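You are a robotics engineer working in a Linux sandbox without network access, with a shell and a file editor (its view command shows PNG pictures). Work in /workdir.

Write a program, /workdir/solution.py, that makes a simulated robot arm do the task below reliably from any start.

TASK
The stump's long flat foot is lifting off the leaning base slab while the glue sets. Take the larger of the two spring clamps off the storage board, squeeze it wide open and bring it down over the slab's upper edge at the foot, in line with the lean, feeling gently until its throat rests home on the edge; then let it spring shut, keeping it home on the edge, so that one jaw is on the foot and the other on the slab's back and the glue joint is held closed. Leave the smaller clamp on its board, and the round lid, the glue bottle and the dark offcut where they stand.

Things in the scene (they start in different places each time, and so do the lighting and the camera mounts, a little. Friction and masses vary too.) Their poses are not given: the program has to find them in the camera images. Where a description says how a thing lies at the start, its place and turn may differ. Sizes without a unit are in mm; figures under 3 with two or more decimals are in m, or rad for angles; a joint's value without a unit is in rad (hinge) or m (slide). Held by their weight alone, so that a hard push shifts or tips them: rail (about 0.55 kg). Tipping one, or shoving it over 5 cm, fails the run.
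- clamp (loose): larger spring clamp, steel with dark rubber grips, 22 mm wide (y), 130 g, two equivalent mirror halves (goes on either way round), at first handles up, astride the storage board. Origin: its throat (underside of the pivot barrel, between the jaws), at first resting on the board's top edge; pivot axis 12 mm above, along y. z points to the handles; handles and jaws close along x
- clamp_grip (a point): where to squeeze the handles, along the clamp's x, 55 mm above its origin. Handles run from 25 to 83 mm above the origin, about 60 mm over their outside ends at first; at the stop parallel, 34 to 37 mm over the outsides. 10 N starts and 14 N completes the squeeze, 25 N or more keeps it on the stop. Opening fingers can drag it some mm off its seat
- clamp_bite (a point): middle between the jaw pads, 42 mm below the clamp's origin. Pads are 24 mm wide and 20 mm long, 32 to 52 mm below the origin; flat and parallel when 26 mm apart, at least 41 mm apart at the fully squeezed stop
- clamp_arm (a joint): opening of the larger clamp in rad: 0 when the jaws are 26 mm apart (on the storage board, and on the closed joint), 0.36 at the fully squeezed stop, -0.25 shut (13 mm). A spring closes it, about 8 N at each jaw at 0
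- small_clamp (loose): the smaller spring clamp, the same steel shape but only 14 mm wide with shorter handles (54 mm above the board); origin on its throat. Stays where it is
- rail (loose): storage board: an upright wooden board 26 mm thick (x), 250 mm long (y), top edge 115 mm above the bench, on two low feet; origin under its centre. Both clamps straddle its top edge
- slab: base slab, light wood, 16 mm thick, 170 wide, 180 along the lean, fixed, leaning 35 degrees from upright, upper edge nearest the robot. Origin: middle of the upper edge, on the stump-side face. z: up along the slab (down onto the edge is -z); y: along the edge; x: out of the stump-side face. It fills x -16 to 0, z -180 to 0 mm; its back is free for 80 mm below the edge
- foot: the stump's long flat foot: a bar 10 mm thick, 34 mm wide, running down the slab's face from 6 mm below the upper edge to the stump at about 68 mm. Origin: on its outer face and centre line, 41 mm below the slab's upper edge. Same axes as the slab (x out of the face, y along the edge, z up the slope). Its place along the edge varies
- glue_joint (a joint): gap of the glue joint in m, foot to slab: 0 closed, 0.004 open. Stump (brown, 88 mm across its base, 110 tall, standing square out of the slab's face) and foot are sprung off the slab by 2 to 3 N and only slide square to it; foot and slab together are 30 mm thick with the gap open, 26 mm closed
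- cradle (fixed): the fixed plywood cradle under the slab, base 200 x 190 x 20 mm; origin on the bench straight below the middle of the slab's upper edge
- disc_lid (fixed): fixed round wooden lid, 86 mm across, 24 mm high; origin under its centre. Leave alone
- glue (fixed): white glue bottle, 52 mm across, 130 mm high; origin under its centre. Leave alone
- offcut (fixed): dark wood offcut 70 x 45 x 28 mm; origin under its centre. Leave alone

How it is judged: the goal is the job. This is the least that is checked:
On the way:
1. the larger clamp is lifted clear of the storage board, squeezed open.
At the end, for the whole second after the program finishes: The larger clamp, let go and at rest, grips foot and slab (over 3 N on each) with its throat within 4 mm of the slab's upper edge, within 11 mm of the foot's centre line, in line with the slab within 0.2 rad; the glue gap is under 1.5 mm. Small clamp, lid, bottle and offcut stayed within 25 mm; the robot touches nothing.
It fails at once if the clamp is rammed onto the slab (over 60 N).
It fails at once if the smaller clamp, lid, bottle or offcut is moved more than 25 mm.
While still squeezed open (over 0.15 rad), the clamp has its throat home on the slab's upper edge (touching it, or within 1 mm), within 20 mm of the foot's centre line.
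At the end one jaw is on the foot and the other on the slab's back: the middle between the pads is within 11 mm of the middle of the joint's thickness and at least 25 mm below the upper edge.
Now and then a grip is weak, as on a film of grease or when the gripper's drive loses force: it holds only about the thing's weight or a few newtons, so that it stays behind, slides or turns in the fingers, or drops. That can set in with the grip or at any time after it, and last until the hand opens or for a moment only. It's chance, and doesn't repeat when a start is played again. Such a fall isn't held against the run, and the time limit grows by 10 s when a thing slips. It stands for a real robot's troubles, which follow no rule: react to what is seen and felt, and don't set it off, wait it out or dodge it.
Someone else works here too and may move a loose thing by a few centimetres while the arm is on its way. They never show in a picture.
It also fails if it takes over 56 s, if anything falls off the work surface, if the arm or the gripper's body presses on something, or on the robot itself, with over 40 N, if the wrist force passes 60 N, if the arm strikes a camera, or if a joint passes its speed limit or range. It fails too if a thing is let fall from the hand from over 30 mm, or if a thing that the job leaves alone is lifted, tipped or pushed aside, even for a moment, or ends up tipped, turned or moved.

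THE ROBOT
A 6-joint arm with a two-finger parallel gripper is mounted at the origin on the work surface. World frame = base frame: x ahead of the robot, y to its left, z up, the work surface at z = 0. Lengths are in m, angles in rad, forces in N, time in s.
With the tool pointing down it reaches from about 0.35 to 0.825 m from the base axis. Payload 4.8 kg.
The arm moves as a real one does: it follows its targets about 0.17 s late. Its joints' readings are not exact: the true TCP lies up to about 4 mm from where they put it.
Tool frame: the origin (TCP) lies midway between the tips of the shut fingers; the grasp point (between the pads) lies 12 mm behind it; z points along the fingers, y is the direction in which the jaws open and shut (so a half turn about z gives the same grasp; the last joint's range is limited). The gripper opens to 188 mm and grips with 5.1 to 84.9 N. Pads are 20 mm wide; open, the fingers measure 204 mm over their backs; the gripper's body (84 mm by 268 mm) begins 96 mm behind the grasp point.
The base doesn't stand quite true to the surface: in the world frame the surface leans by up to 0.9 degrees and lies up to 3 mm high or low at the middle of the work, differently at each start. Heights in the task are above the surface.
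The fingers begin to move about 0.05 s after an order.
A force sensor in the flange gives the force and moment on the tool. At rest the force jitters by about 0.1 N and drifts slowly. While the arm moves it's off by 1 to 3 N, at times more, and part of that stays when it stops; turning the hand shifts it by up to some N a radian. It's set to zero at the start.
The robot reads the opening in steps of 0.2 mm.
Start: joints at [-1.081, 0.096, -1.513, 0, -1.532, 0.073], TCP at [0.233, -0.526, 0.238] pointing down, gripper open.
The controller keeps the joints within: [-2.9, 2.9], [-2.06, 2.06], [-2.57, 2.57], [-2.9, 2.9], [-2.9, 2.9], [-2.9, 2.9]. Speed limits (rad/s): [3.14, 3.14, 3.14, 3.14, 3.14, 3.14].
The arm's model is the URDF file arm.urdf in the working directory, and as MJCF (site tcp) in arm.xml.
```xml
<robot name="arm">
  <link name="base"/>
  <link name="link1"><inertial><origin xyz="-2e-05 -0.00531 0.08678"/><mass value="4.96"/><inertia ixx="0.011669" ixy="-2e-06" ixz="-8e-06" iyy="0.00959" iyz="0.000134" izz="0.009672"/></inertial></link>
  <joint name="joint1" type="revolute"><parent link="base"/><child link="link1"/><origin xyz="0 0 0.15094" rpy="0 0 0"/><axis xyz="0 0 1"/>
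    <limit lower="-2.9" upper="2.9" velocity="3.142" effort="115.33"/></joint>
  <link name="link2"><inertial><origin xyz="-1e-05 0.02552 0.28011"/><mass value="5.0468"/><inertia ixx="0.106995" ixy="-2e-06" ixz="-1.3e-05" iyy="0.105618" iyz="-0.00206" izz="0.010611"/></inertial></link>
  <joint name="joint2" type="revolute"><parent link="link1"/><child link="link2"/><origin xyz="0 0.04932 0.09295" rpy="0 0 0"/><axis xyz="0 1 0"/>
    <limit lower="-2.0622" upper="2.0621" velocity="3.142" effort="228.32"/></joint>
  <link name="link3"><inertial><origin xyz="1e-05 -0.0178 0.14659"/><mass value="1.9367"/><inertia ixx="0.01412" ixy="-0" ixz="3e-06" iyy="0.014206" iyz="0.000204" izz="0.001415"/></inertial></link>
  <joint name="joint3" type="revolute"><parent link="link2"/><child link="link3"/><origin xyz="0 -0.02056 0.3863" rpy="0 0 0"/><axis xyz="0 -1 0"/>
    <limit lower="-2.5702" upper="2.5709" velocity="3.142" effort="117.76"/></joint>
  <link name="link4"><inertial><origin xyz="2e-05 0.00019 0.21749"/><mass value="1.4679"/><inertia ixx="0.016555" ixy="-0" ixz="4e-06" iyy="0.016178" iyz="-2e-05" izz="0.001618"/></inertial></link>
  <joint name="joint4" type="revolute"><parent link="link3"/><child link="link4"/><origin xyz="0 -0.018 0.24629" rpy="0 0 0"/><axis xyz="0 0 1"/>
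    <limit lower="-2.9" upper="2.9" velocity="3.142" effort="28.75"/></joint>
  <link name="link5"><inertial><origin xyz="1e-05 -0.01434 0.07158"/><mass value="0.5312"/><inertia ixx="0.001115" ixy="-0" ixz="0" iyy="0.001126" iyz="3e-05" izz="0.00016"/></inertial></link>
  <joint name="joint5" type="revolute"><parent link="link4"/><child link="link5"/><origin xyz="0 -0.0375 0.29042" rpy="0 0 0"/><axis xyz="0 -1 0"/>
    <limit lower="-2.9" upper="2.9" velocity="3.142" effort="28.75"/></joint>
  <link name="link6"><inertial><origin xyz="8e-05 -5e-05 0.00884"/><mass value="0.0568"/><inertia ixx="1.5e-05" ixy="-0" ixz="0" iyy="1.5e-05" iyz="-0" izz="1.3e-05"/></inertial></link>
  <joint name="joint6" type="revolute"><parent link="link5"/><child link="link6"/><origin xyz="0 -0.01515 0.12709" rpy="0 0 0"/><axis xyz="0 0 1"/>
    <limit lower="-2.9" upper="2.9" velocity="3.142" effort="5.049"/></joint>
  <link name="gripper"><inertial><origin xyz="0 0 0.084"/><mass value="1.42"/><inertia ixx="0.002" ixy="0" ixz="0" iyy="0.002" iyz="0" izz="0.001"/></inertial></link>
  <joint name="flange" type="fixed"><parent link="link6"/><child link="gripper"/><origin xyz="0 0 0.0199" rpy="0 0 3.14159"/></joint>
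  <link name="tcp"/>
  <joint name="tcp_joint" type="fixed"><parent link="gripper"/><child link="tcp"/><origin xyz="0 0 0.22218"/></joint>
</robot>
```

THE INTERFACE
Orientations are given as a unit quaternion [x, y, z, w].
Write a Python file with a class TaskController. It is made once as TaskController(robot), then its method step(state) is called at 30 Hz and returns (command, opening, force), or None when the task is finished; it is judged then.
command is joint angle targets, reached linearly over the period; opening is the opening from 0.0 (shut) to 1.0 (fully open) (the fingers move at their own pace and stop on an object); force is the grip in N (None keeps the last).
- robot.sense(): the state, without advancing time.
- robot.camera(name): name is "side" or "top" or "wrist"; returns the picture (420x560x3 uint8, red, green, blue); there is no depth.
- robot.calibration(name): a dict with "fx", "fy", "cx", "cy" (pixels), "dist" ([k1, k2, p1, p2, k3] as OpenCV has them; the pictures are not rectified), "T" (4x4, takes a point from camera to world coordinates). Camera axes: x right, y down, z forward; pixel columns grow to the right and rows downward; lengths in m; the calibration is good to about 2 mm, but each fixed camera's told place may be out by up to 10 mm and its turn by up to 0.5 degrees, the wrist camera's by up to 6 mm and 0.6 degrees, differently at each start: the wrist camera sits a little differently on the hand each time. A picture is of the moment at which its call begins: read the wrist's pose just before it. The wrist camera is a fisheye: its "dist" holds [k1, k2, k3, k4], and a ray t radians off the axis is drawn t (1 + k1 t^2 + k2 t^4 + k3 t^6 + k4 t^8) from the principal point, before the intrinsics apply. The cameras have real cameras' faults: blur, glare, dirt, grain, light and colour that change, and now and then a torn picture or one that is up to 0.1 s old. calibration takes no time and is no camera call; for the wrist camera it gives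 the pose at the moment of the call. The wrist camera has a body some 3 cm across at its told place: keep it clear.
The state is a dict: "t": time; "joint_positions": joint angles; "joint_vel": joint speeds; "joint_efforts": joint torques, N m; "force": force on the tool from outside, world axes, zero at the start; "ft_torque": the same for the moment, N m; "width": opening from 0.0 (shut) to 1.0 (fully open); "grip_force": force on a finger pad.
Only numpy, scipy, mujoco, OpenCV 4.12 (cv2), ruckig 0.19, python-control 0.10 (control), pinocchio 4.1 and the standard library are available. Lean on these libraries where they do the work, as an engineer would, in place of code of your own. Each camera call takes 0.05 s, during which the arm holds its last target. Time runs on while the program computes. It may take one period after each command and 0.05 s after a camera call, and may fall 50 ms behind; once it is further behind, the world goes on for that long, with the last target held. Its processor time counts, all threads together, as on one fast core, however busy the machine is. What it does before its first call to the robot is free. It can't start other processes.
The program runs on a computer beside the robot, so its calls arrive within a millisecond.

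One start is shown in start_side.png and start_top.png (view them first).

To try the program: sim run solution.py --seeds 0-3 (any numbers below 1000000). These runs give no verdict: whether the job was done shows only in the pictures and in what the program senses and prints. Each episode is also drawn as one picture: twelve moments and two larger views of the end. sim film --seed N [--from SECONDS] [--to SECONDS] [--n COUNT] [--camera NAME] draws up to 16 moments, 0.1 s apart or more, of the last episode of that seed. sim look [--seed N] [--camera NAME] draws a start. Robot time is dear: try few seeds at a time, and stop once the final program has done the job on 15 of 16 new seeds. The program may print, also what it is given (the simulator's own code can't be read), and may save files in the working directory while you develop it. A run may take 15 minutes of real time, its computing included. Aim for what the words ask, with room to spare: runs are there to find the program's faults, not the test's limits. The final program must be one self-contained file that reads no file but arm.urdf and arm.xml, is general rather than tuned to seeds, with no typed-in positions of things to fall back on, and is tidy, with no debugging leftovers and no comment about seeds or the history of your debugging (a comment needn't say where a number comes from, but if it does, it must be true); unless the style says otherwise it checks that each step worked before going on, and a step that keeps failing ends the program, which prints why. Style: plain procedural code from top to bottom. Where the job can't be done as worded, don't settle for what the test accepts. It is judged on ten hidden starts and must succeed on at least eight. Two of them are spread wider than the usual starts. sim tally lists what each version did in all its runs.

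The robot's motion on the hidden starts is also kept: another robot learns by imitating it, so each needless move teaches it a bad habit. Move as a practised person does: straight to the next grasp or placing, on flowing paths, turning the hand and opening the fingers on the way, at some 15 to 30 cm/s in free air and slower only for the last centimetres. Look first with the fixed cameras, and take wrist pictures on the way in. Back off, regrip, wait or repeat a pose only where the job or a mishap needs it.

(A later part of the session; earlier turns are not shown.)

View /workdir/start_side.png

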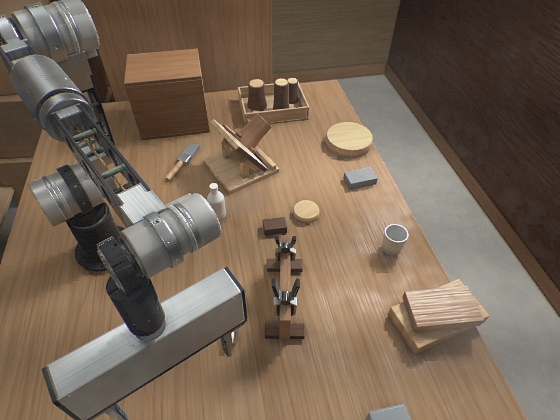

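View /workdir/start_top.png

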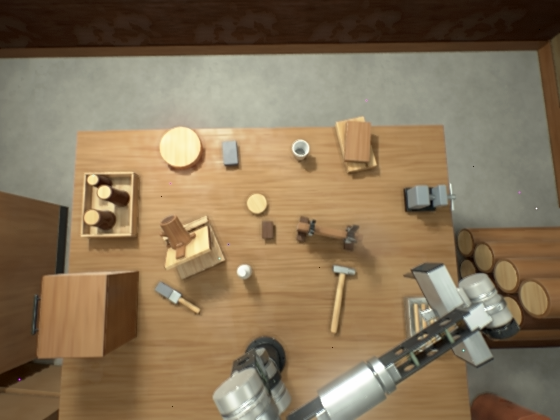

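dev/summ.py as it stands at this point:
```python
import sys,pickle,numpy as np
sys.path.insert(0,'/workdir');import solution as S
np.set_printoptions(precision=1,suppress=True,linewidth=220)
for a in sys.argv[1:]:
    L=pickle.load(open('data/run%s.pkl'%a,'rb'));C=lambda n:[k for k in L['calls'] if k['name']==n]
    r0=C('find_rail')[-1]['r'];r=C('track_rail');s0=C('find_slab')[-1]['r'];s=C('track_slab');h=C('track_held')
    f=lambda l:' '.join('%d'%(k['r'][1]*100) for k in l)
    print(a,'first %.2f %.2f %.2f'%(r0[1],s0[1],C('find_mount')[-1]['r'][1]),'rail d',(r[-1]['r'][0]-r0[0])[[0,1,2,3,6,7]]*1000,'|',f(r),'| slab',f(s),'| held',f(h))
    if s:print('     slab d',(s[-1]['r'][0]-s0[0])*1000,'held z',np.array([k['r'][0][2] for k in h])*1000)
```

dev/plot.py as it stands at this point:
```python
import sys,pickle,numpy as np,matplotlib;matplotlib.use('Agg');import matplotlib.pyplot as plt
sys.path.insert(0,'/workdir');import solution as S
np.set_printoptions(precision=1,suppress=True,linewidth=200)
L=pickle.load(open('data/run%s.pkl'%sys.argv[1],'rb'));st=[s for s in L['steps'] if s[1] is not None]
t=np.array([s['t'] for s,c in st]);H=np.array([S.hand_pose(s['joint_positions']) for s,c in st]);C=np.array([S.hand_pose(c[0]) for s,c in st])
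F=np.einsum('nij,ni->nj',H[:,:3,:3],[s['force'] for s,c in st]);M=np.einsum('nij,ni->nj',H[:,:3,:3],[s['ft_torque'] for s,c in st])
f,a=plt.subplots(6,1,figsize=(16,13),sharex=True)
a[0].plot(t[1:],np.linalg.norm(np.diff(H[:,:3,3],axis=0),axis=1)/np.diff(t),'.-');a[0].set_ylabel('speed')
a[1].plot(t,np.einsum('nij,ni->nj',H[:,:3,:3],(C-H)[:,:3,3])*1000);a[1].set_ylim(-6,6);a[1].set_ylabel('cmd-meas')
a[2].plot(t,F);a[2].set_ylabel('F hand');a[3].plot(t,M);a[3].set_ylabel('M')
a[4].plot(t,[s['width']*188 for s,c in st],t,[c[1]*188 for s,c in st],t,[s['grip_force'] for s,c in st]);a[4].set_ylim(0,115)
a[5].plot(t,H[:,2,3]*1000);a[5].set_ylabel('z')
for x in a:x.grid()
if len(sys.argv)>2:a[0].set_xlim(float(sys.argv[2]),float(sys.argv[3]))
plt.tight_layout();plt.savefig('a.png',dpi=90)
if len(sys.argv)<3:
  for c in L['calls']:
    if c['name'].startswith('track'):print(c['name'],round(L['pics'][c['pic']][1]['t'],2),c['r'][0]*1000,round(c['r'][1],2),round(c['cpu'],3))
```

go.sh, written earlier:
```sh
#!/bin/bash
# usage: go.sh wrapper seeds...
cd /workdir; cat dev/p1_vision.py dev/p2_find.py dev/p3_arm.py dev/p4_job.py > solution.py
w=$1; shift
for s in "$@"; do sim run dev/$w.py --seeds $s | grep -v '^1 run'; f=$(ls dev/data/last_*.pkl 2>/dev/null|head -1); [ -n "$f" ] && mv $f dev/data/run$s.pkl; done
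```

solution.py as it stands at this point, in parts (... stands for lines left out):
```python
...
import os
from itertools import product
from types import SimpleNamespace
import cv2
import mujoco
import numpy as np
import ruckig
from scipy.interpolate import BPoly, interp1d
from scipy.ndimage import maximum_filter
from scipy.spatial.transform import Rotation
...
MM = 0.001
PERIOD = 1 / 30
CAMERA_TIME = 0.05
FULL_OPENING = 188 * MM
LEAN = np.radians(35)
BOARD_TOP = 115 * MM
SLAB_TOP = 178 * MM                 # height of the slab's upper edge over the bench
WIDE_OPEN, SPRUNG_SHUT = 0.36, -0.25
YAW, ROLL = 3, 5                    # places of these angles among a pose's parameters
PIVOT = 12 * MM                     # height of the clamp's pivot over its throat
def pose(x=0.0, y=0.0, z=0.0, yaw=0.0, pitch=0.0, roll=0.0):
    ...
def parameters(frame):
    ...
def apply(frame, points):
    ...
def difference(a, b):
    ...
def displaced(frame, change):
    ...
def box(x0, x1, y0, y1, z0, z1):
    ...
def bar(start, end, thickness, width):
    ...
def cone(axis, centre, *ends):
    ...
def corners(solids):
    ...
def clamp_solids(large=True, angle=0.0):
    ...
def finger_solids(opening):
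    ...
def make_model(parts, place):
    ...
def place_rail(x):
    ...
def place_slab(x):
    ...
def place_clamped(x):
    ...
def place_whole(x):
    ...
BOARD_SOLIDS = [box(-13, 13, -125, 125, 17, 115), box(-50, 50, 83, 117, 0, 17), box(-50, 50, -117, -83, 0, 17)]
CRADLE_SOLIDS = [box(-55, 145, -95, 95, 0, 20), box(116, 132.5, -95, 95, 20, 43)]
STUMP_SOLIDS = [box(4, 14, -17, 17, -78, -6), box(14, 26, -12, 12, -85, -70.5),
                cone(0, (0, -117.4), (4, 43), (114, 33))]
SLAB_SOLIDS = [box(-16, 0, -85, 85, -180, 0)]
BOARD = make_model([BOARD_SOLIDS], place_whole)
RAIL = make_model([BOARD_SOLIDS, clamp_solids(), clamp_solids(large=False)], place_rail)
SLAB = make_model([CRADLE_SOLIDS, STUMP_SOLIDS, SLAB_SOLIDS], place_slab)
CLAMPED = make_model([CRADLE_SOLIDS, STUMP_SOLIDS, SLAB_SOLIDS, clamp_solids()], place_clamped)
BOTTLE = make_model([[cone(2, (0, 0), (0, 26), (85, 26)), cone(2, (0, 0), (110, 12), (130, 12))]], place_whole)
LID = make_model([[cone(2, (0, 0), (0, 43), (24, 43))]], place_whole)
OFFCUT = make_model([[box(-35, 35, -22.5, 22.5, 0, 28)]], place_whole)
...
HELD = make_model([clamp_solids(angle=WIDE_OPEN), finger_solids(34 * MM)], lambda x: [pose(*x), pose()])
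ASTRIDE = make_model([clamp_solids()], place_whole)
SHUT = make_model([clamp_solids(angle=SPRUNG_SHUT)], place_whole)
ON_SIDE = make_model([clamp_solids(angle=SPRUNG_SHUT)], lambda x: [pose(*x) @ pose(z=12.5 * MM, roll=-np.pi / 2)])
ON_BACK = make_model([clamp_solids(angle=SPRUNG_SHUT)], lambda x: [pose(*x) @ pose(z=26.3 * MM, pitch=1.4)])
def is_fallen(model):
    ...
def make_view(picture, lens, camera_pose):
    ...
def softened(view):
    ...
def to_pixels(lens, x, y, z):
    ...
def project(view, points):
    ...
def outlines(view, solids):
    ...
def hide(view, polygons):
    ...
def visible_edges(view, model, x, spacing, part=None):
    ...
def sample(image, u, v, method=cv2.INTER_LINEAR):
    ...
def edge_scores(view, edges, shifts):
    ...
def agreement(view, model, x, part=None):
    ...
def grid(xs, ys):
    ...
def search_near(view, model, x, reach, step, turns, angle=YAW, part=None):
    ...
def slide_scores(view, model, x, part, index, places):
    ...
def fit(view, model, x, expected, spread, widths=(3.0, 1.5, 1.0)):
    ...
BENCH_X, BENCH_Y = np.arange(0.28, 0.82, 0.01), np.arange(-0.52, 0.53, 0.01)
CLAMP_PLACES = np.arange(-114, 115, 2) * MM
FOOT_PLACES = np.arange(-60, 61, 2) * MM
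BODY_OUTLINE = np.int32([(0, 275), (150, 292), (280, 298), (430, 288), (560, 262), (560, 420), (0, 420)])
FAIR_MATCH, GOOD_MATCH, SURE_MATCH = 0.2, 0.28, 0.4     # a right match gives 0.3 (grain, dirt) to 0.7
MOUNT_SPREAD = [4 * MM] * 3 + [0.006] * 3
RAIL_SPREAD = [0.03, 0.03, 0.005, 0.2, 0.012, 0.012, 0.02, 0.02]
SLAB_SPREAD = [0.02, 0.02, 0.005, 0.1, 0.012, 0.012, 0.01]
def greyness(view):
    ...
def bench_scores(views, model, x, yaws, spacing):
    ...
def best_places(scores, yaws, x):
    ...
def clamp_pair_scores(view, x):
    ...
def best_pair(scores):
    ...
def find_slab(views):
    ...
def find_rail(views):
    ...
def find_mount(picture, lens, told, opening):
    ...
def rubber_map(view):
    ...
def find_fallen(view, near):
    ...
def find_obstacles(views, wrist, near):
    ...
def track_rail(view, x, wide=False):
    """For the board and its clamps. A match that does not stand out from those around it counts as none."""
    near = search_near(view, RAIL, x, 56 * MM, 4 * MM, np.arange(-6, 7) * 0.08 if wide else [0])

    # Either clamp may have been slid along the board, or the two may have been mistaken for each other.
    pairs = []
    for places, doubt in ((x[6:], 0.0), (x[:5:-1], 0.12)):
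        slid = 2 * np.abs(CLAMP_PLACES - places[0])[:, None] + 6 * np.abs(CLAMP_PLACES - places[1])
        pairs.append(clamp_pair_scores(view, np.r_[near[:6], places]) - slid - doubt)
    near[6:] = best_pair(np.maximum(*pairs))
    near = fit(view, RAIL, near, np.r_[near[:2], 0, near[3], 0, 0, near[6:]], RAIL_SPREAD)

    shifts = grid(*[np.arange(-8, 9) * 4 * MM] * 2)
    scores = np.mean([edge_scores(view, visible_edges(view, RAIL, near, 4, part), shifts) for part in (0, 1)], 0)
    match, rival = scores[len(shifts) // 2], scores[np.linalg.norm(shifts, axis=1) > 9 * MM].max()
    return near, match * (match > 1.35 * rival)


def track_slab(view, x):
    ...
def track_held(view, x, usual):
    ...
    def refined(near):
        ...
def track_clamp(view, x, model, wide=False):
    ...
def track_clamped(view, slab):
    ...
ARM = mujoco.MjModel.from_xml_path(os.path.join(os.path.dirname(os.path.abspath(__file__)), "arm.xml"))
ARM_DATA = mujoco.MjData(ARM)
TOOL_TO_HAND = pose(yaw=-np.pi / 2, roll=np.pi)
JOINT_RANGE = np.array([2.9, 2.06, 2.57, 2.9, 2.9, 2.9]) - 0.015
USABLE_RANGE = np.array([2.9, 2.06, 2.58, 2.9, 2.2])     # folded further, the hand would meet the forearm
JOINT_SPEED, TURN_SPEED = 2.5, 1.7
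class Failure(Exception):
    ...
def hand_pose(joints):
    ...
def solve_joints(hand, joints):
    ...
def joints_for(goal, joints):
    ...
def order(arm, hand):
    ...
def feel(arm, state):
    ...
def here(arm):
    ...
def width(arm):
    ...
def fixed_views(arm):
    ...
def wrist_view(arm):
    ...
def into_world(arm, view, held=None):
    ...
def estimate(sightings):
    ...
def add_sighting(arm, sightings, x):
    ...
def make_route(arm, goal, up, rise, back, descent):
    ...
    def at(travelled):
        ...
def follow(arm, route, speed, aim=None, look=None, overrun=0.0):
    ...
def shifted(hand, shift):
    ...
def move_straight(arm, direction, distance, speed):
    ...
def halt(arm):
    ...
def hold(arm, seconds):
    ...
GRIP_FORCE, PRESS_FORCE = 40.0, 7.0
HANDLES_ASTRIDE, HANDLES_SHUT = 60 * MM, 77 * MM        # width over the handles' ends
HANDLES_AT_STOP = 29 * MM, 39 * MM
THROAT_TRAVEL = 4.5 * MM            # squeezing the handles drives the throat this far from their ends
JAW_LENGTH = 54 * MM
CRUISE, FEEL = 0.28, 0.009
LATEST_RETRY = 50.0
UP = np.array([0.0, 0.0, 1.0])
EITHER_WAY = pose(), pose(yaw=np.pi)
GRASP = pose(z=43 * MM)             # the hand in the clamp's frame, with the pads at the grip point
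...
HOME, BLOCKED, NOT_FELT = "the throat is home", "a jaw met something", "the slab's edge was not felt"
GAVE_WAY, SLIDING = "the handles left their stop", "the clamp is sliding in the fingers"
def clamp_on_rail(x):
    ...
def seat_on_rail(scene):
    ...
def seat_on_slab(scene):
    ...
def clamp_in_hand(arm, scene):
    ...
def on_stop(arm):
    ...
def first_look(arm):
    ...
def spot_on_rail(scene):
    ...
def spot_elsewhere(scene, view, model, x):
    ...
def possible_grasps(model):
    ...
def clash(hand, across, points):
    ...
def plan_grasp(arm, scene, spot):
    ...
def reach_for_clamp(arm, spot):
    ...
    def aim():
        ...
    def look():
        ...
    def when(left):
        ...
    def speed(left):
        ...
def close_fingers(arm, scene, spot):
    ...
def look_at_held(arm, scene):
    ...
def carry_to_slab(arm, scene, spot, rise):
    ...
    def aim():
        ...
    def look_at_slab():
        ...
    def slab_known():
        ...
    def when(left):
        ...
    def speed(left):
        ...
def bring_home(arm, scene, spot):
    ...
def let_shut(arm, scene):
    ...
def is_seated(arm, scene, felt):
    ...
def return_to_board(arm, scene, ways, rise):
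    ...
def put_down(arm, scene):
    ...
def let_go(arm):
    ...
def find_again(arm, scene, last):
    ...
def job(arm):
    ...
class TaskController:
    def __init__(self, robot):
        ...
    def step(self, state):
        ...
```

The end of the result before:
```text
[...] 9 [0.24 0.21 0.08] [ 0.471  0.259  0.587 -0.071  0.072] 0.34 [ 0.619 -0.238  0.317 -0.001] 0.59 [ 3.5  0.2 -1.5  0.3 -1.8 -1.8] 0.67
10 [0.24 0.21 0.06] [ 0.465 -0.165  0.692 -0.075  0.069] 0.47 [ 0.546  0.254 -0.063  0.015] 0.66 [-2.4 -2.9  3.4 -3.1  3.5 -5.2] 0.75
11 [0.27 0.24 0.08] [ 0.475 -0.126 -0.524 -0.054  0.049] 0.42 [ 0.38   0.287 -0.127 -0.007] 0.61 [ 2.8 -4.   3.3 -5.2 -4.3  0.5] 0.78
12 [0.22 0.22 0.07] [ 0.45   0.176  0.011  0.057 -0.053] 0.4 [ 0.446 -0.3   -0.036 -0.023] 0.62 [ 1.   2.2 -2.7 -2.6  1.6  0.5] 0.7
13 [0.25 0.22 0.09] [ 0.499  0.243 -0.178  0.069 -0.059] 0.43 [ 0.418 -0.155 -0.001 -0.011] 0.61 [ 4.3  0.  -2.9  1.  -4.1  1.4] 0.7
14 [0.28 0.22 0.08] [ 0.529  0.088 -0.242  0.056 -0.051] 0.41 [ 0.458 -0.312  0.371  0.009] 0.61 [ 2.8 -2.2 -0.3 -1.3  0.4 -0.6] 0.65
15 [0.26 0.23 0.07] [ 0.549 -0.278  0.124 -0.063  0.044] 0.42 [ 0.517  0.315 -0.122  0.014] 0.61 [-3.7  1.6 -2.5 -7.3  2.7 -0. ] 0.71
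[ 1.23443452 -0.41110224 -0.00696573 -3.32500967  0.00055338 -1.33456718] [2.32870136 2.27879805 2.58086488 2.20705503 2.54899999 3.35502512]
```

```bash
cd /workdir/dev; export OMP_NUM_THREADS=1; sed -i 's/near = search_near(view, RAIL, x, 56 \* MM, 4 \* MM, np.arange(-6, 7) \* 0.08 if wide else \[0\])/near = search_near(view, RAIL, x, 52 * MM, 4 * MM, np.arange(-6, 7) * 0.08 if wide else (-0.1, 0, 0.1))/' p2_find.py; ./go.sh wrap 29 31 32 33 | grep -v -e printed -e drawn; python3 end.py 29 31 32 33; python3 summ.py 29 31 32 33; python3 plot.py 29 | grep rail; sed -n '/the arm$/,$p' ../solution.py | head -330
```

View /workdir/dev/a.png

```text
seed 29: ran (13.21 s, 0.41 s of it while the program computed)
  peaks (forces smoothed over 0.04 s; joint_speed as a share of its limit): {'wrist_N': 14.27, 'joint_speed': 0.35}
    Done: the clamp is home on the slab's edge, over the foot.
seed 31: ran (13.44 s, 0.47 s of it while the program computed)
  peaks (forces smoothed over 0.04 s; joint_speed as a share of its limit): {'wrist_N': 14.0, 'joint_speed': 0.51}
    Done: the clamp is home on the slab's edge, over the foot.
seed 32: ran (14.82 s, 0.41 s of it while the program computed)
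  peaks (forces smoothed over 0.04 s; joint_speed as a share of its limit): {'wrist_N': 12.96, 'joint_speed': 0.27}
    Done: the clamp is home on the slab's edge, over the foot.
seed 33: ran (15.23 s, 0.43 s of it while the program computed)
  peaks (forces smoothed over 0.04 s; joint_speed as a share of its limit): {'wrist_N': 12.51, 'joint_speed': 0.32}
    Done: the clamp is home on the slab's edge, over the foot.
29 clamp in foot frame [-2.8 -0.6  0.1 -3.4 16.3  1. ] gap -0.1 match 0.53 held [ -0.2  -1.3 -44.8   0.    0.   -9.3]
31 clamp in foot frame [-1.9  0.5  3.5  3.2  2.4  0.6] gap 0.3 match 0.44 held [ -0.2   0.9 -46.7   0.    0.   13.8]
32 clamp in foot frame [-3.3  0.3  0.5  7.4 11.2  2.1] gap 0.1 match 0.52 held [ -0.5   0.2 -46.    0.    0.    2.5]
33 clamp in foot frame [-2.5  0.2 -0.6 -4.  10.2 -2.7] gap -0.1 match 0.50 held [  0.1  -2.1 -49.9   0.    0.   -7.9]
29 first 0.39 0.60 0.55 rail d [-1.4 -1.9  0.8 -4.4  1.3 -2.7] | 34 35 40 45 47 48 | slab 59 63 64 65 63 64 65 63 64 | held 55 49 55 50 53 53 52 52 53 52 53 51
     slab d [  2.5  -0.5  -6.8   7.5   6.2 -14.1   2.1] held z [-46.4 -45.8 -45.8 -45.3 -45.1 -44.6 -44.8 -45.1 -45.  -44.5 -45.  -44.8]
31 first 0.34 0.66 0.69 rail d [-2.1 -1.2 -0.7 -7.2  2.1 14.8] | 43 37 39 44 45 46 | slab 66 65 52 60 65 66 65 65 66 | held 37 36 37 40 33 34 33 33 33 33 32 31
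     slab d [  4.2   4.9 -10.9  -9.4 -12.6   6.8   0.2] held z [-46.8 -46.5 -46.1 -46.  -46.4 -46.5 -46.3 -46.5 -46.8 -46.7 -46.9 -46.3]
32 first 0.42 0.63 0.72 rail d [ -3.4 -18.5  -1.3  -0.5   0.8   0.9] | 42 45 43 48 53 52 | slab 63 60 65 65 65 66 65 66 | held 53 52 51 65 61 63 63 62 61 56 59
     slab d [ -3.2 -11.4  -2.5  -9.2  -2.3   2.8   1.4] held z [-46.9 -46.9 -46.9 -45.7 -46.  -46.1 -45.9 -45.9 -45.6 -46.3 -46. ]
33 first 0.43 0.63 0.66 rail d [-3.1  2.4 -5.7  2.4  0.7 -1.1] | 42 41 55 54 51 56 | slab 44 64 64 56 61 59 61 59 61 | held 54 55 57 52 48 50 50 50 49 50 49 49
     slab d [-2.5  4.9 -3.2  0.  24.1  8.9  0.3] held z [-50.7 -51.7 -52.2 -50.8 -51.  -50.5 -49.9 -49.6 -49.7 -49.8 -50.  -49.9]
track_rail 1.49 [ 491.  -316.1    0.7  123.2    0.6   -2.4  -73.9   65. ] 0.35 0.033
track_rail 1.71 [ 512.1 -309.    -1.6  113.2   -1.3   -2.3  -72.6   66. ] 0.36 0.035
track_rail 1.93 [ 506.9 -310.    -4.3  110.9    3.5   -4.7  -72.7   64.1] 0.4 0.035
track_rail 2.14 [ 490.3 -318.4   -1.9  128.    -2.1   -3.3  -71.5   66.7] 0.45 0.036
track_rail 2.36 [ 490.  -318.1   -3.7  121.7    5.6   -8.3  -74.    63.9] 0.47 0.04
track_rail 2.58 [ 490.1 -319.     0.8  122.2    1.1   -8.4  -72.3   62.4] 0.49 0.036
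# ---------------------------------------------------------------- the arm
# The "hand" frame has its origin at the TCP and the axes of a squarely held clamp:
# the fingers close along x, z points back toward the wrist, and the camera is on the -y side.

ARM = mujoco.MjModel.from_xml_path(os.path.join(os.path.dirname(os.path.abspath(__file__)), "arm.xml"))
ARM_DATA = mujoco.MjData(ARM)
TOOL_TO_HAND = pose(yaw=-np.pi / 2, roll=np.pi)
JOINT_RANGE = np.array([2.9, 2.06, 2.57, 2.9, 2.9, 2.9]) - 0.015
USABLE_RANGE = np.array([2.9, 2.06, 2.58, 2.9, 2.2])     # folded further, the hand would meet the forearm
JOINT_SPEED, TURN_SPEED = 2.5, 1.7


class Failure(Exception):
    """A step could not be done; the message says why."""


def hand_pose(joints):
    ARM_DATA.qpos[:] = joints
    mujoco.mj_kinematics(ARM, ARM_DATA)
    tool = pose(*ARM_DATA.site_xpos[0])
    tool[:3, :3] = ARM_DATA.site_xmat[0].reshape(3, 3)
    return tool @ TOOL_TO_HAND


def solve_joints(hand, joints):
    """The joint angles for a hand pose that lie nearest the given ones."""
    joints, jacobian = np.array(joints, float), np.zeros((6, 6))
    for _ in range(40):
        error = difference(hand, hand_pose(joints))
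        if np.abs(error).max() < 1e-5:
            break
        mujoco.mj_comPos(ARM, ARM_DATA)
        mujoco.mj_jacSite(ARM, ARM_DATA, jacobian[:3], jacobian[3:], 0)
        step = np.linalg.solve(jacobian.T @ jacobian + 1e-5 * np.eye(6), jacobian.T @ error)
        joints += step * min(1.0, 0.3 / np.abs(step).max())
    return joints


def joints_for(goal, joints):
    """The joint angles for a distant hand pose, with the last joint within half a turn of its middle."""
    start = hand_pose(joints)
    for share in (0.25, 0.5, 0.75, 1.0):
        joints = solve_joints(displaced(start, difference(goal, start) * share), joints)
    joints[5] = (joints[5] + np.pi) % (2 * np.pi) - np.pi
    return joints


def order(arm, hand):
    """The command that sends the hand to a pose, within the joints' ranges and speeds."""
    step = np.clip(solve_joints(hand, arm.joints), -JOINT_RANGE, JOINT_RANGE) - arm.joints
    arm.joints = arm.joints + step * min(1.0, JOINT_SPEED * PERIOD / (np.abs(step).max() + 1e-9))
    arm.target = hand
    return arm.joints, arm.opening / FULL_OPENING, arm.grip


def feel(arm, state):
    arm.state = state
    arm.history = arm.history[-8:] + [(state["t"], state["joint_positions"])]


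def here(arm):
    return hand_pose(arm.state["joint_positions"])


def width(arm):
    return arm.state["width"] * FULL_OPENING


def fixed_views(arm):
    lenses = {name: arm.robot.calibration(name) for name in ("top", "side")}
    return [make_view(arm.robot.camera(name), lens, lens["T"]) for name, lens in lenses.items()]


def wrist_view(arm):
    """A wrist picture, posed in the hand's frame."""
    feel(arm, arm.robot.sense())
    view = make_view(arm.robot.camera("wrist"), arm.lens, arm.mount)
    hide(view, [BODY_OUTLINE])
    return view


def into_world(arm, view, held=None):
    """The wrist picture posed in the world, with the fingers and any clamp in them left out."""
    solids = finger_solids(width(arm))
    if held is not None:
        solids += [apply(pose(*held), solid) for solid in clamp_solids(angle=WIDE_OPEN)]
    hide(view, outlines(view, solids))
    view.pose = here(arm) @ arm.mount
    return view


def estimate(sightings):
    """The median of the last three sightings, which one torn or misread picture cannot move."""
    return np.median(sightings[-3:], axis=0)


def add_sighting(arm, sightings, x):
    """Keep a wrist sighting. The picture may be up to 0.1 s old: the age that fits best is assumed."""
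    times, joints = zip(*arm.history)
    seen, expected, options = np.linalg.inv(here(arm)) @ pose(*x[:6]), pose(*estimate(sightings)[:6]), []
    for age in np.linspace(0, 0.1, 7):
        frame = hand_pose([np.interp(times[-1] - age, times, angles) for angles in zip(*joints)]) @ seen
        miss = np.linalg.norm(np.r_[difference(frame, expected) * (1, 1, 1, 0.1, 0.1, 0.1), 0.03 * age])
        options.append((miss, parameters(frame)))
    best = min(options, key=lambda item: item[0])[1]
    best[3:] += np.round((x[3:6] - best[3:]) / (2 * np.pi)) * 2 * np.pi
    sightings.append(np.r_[best, x[6:]])


def make_route(arm, goal, up, rise, back, descent):
    """A flowing route for the hand: straight out along `up`, over an arch, and straight in against `back`.

    Its `at` gives the pose after a distance travelled; `pace` is the most speed that its turning allows.
    """
    a, b = arm.target[:3, 3], goal[:3, 3]
    first, last = arm.joints, joints_for(goal, arm.joints)
    turn = np.linalg.norm(difference(goal, arm.target)[3:])
    height = (a - b) @ back
    if turn < 0.3 and height > -0.02 and np.linalg.norm(a - b - height * back) < 0.025:     # already in line
        rise, descent = 0.0, np.clip(height / 2, 1 * MM, descent)
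        bends = 0.0, descent / 2
    else:
        span = max(np.linalg.norm(a + rise * up - b - descent * back), 0.08 * turn)
        bends = min(0.11 if rise else 0.05, span / 2), min(0.125, span / 2)
    arch = np.array([a + rise * up, a + (rise + bends[0]) * up, b + (descent + bends[1]) * back, b + descent * back])
    points = np.vstack([a, BPoly(arch[:, None], [0, 1])(np.linspace(0, 1, 80)), b])
    distance = np.r_[0, (np.linalg.norm(np.diff(points, axis=0), axis=1) + 1e-9).cumsum()]
    place = interp1d(distance, points, axis=0, fill_value="extrapolate")
    turning = 0.92 * (distance[-2] - rise)

    def at(travelled):
        """The hand turns as it would in a move of the joints, which keeps the wrist within its range."""
        u = np.clip((travelled - rise) / turning, 0, 1)
        hand = hand_pose(first + (last - first) * u * u * (3 - 2 * u))
        hand[:3, 3] = place(travelled)
        return hand

    pace = TURN_SPEED * turning / (1.5 * max(turn, abs(last[5] - first[5]), 1e-6))
    return SimpleNamespace(at=at, length=distance[-1], pace=max(pace, 0.02))


def follow(arm, route, speed, aim=None, look=None, overrun=0.0):
    """Move the hand along a route, yielding (command, distance left) each period.

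    speed(left) limits the pace. aim() is the latest goal, toward which the route is bent smoothly.
    look(left) gives the function that takes a picture, if one is wanted there.
    """
    planner, plan, motion = ruckig.Ruckig(7), ruckig.Trajectory(7), ruckig.InputParameter(7)
    motion.synchronization = ruckig.Synchronization.No
    motion.current_position = [0.0] * 7
    motion.max_acceleration = [0.8] + [0.4] * 3 + [2.0] * 3
    motion.max_jerk = [6.0] + [2.0] * 3 + [10.0] * 3
    end, last_picture, picture = route.at(route.length), -np.inf, None
    while True:
        left = route.length - motion.current_position[0]
        # A picture holds the arm's target still, so half of that time is made up on either side of it.
        if picture:
            picture()
            last_picture, picture, lead = arm.state["t"], None, CAMERA_TIME / 2
        else:
            picture = look(left) if look and arm.state["t"] - last_picture > 0.17 else None
            lead = CAMERA_TIME / 2 if picture else 0.0
        motion.target_position = [route.length + overrun, *(difference(aim(), end) if aim else np.zeros(6))]
        motion.max_velocity = [np.clip(speed(left), 1e-4, route.pace)] + [0.12] * 3 + [0.6] * 3
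        planner.calculate(motion, plan)
        motion.current_position, motion.current_velocity, motion.current_acceleration = plan.at_time(PERIOD + lead)
        travelled, *bend = motion.current_position
        yield order(arm, displaced(route.at(travelled), np.array(bend))), left
        if plan.duration < PERIOD:
            return


def shifted(hand, shift):
    return displaced(hand, np.r_[shift, 0, 0, 0])


def move_straight(arm, direction, distance, speed):
    start = arm.target
    route = SimpleNamespace(at=lambda travelled: shifted(start, direction * travelled), length=distance, pace=speed)
    for command, _ in follow(arm, route, lambda left: speed):
        yield command


def halt(arm):
    """Drop the part of the ordered motion that the arm has not made yet."""
    arm.target = here(arm)


def hold(arm, seconds):
    for _ in range(round(seconds / PERIOD)):
        yield order(arm, arm.target)


# ---------------------------------------------------------------- the steps of the job
# `scene` holds the sightings of the board, the slab and the clamp in the hand. A `spot` is where the
# clamp is to be taken from: the storage board at first, or wherever a mishap has left it.

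GRIP_FORCE, PRESS_FORCE = 40.0, 7.0
HANDLES_ASTRIDE, HANDLES_SHUT = 60 * MM, 77 * MM        # width over the handles' ends
HANDLES_AT_STOP = 29 * MM, 39 * MM
THROAT_TRAVEL = 4.5 * MM            # squeezing the handles drives the throat this far from their ends
JAW_LENGTH = 54 * MM
CRUISE, FEEL = 0.28, 0.009
LATEST_RETRY = 50.0
UP = np.array([0.0, 0.0, 1.0])
EITHER_WAY = pose(), pose(yaw=np.pi)
GRASP = pose(z=43 * MM)             # the hand in the clamp's frame, with the pads at the grip point

# How carrying the clamp to the slab can end.
HOME, BLOCKED, NOT_FELT = "the throat is home", "a jaw met something", "the slab's edge was not felt"
GAVE_WAY, SLIDING = "the handles left their stop", "the clamp is sliding in the fingers"


def clamp_on_rail(x):
    return place_rail(x)[1]


def seat_on_rail(scene):
    return clamp_on_rail(estimate(scene.rails))


def seat_on_slab(scene):
    """Where the clamp goes: on the edge, at the foot, between the middles of the open and the closed joint."""
    return place_slab(estimate(scene.slabs))[1] @ pose(x=-1.5 * MM)


def clamp_in_hand(arm, scene):
    return here(arm) @ pose(*scene.helds[-1])


def on_stop(arm):
    return HANDLES_AT_STOP[0] < width(arm) < HANDLES_AT_STOP[1]


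def first_look(arm):
    """Find the board and the slab with the fixed cameras, and the wrist camera's true mount."""
    for _ in range(3):
        views = fixed_views(arm)
        arm.lens = arm.robot.calibration("wrist")
        told = np.linalg.inv(hand_pose(arm.robot.sense()["joint_positions"])) @ arm.lens["T"]
        arm.mount, fingers_match = find_mount(arm.robot.camera("wrist"), arm.lens, told, width(arm))
        (rail, rail_match), (slab, slab_match) = find_rail(views), find_slab(views)
        if min(fingers_match, rail_match, slab_match) > FAIR_MATCH:
            return SimpleNamespace(rails=[rail], slabs=[slab], held_match=0.3, first_views=views)
    raise Failure("the fingers, the storage board or the slab cannot be made out in the pictures")


def spot_on_rail(scene):
    return SimpleNamespace(model=ASTRIDE, sightings=scene.rails, track=track_rail, frame=clamp_on_rail,
                           up=UP, obstacles=np.empty((0, 3)))


def spot_elsewhere(scene, view, model, x):
    """The spot of a clamp found after a mishap, with points on the things that stand around."""
    rail = estimate(scene.rails)
    things = [(RAIL, np.r_[rail[:6], rail[7], rail[7]]), (SLAB, estimate(scene.slabs))]
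    things = things + find_obstacles(scene.first_views, view, x[:3]) if is_fallen(model) else []
    points = [np.linspace(*thing.corners(y)[thing.edges.T], 12).reshape(-1, 3) for thing, y in things]
    return SimpleNamespace(model=model, sightings=[x], track=lambda view, x, wide: track_clamp(view, x, model, wide),
                           frame=lambda x: model.place(x)[0], up=UP if is_fallen(model) else pose(*x[:5])[:3, 2],
                           obstacles=np.vstack([np.empty((0, 3))] + points))


def possible_grasps(model):
    """Hand poses in the clamp's frame, each with the width between the fingers there and a cost.

    A fallen clamp is taken with the hand slanted toward its handles, so that it can be turned upright.
    """
    if not is_fallen(model):
        return [(GRASP, HANDLES_SHUT if model is SHUT else HANDLES_ASTRIDE, 0.0)]
    if model is ON_SIDE:
        places = [(pose(y=-7 * MM, z=70 * MM), HANDLES_SHUT), (pose(y=-7 * MM, z=-7 * MM), 52 * MM)]
    else:
        places = [(pose(z=PIVOT, yaw=-np.pi / 2, roll=-0.17), 26 * MM)]
    return [(place @ pose(roll=slant) @ pose(z=-12 * MM), across, 4 * slant)
            for place, across in places for slant in np.radians([45, 60, 75, 90])]


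def clash(hand, across, points):
    """How deep, in mm, the hand and wrist would cut into these points on coming straight to this pose."""
    x, y, z = apply(np.linalg.inv(hand), points).T / MM
    blocks = [(0, across / MM / 2 + 16, 0, 12, 0), (0, 138, 0, 46, 104), (22, 22, -80, 22, 180), (0, 100, 0, 70, 320)]
    return max(np.min([half_x - abs(x - mid_x), half_y - abs(y - mid_y), z - low], axis=0).max(initial=0)
               for mid_x, half_x, mid_y, half_y, low in blocks)


def plan_grasp(arm, scene, spot):
    """Choose how to take the clamp and which way round to put it on.

    Turning costs, as do a wrist near its limit, a stretched elbow and coming close to other things.
    """
    fallen, clamp = is_fallen(spot.model), spot.frame(estimate(spot.sightings))
    seat = seat_on_rail(scene) @ pose(z=JAW_LENGTH / 2) if fallen else seat_on_slab(scene)
    spot.rise, spot.descent = (0.22, 0.2) if fallen else (0.06, 0.07)
    options = []
    for (grasp, across, cost), take, put in product(possible_grasps(spot.model), EITHER_WAY, EITHER_WAY):
        taken, placed, joints = clamp @ grasp @ take, seat @ put @ grasp @ take, arm.joints
        for hand in (taken @ pose(z=spot.descent), taken, placed, placed @ pose(z=0.08)):
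            reached, depth = joints_for(hand, joints), clash(hand, across, spot.obstacles)
            missed = np.abs(difference(hand, hand_pose(reached))).max() > 1e-3
            if missed or depth > 6 or np.any(abs(reached[:5]) > USABLE_RANGE):
                break
            turn = np.linalg.norm(difference(hand, hand_pose(joints))[3:])
            cost += abs(reached[5] - joints[5]) + turn * (1.5 if hand is placed else 0.5)   # rather turn empty
            cost += 10 * (abs(reached[5]) > 2.7) + 30 * max(reached[2] + 1.1, 0) + 3 * depth
            joints = reached
        else:
            options.append((cost, grasp @ take, across, take, put))
    if not options:
        raise Failure("the clamp is where the hand cannot reach it, or cannot take it to its place")
    _, spot.grasp, spot.across, take, put = min(options, key=lambda option: option[0])

    # The halves are alike, so the held clamp's frame is taken to be the one whose x is the hand's.
    spot.put = put @ take
    travel = THROAT_TRAVEL * np.interp(spot.across, [55 * MM, HANDLES_ASTRIDE, HANDLES_SHUT], [0, 1, 2])
    scene.helds = [parameters(np.linalg.inv(spot.grasp) @ take @ pose(z=-travel))]


def reach_for_clamp(arm, spot):
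    """Bring the open fingers round the clamp, steering by wrist pictures. False if they meet something."""
    seen = SimpleNamespace(sure=False, misses=0)
    room, last_speed = ((14 * MM, 14 * MM), 0.04) if is_fallen(spot.model) else ((18 * MM, 50 * MM), 0.09)

    def aim():
        return spot.frame(estimate(spot.sightings)) @ spot.grasp

    def look():
        x, match = spot.track(into_world(arm, wrist_view(arm)), spot.sightings[-1], wide=seen.misses >= 3)
        if match > FAIR_MATCH:
            add_sighting(arm, spot.sightings, x)
```

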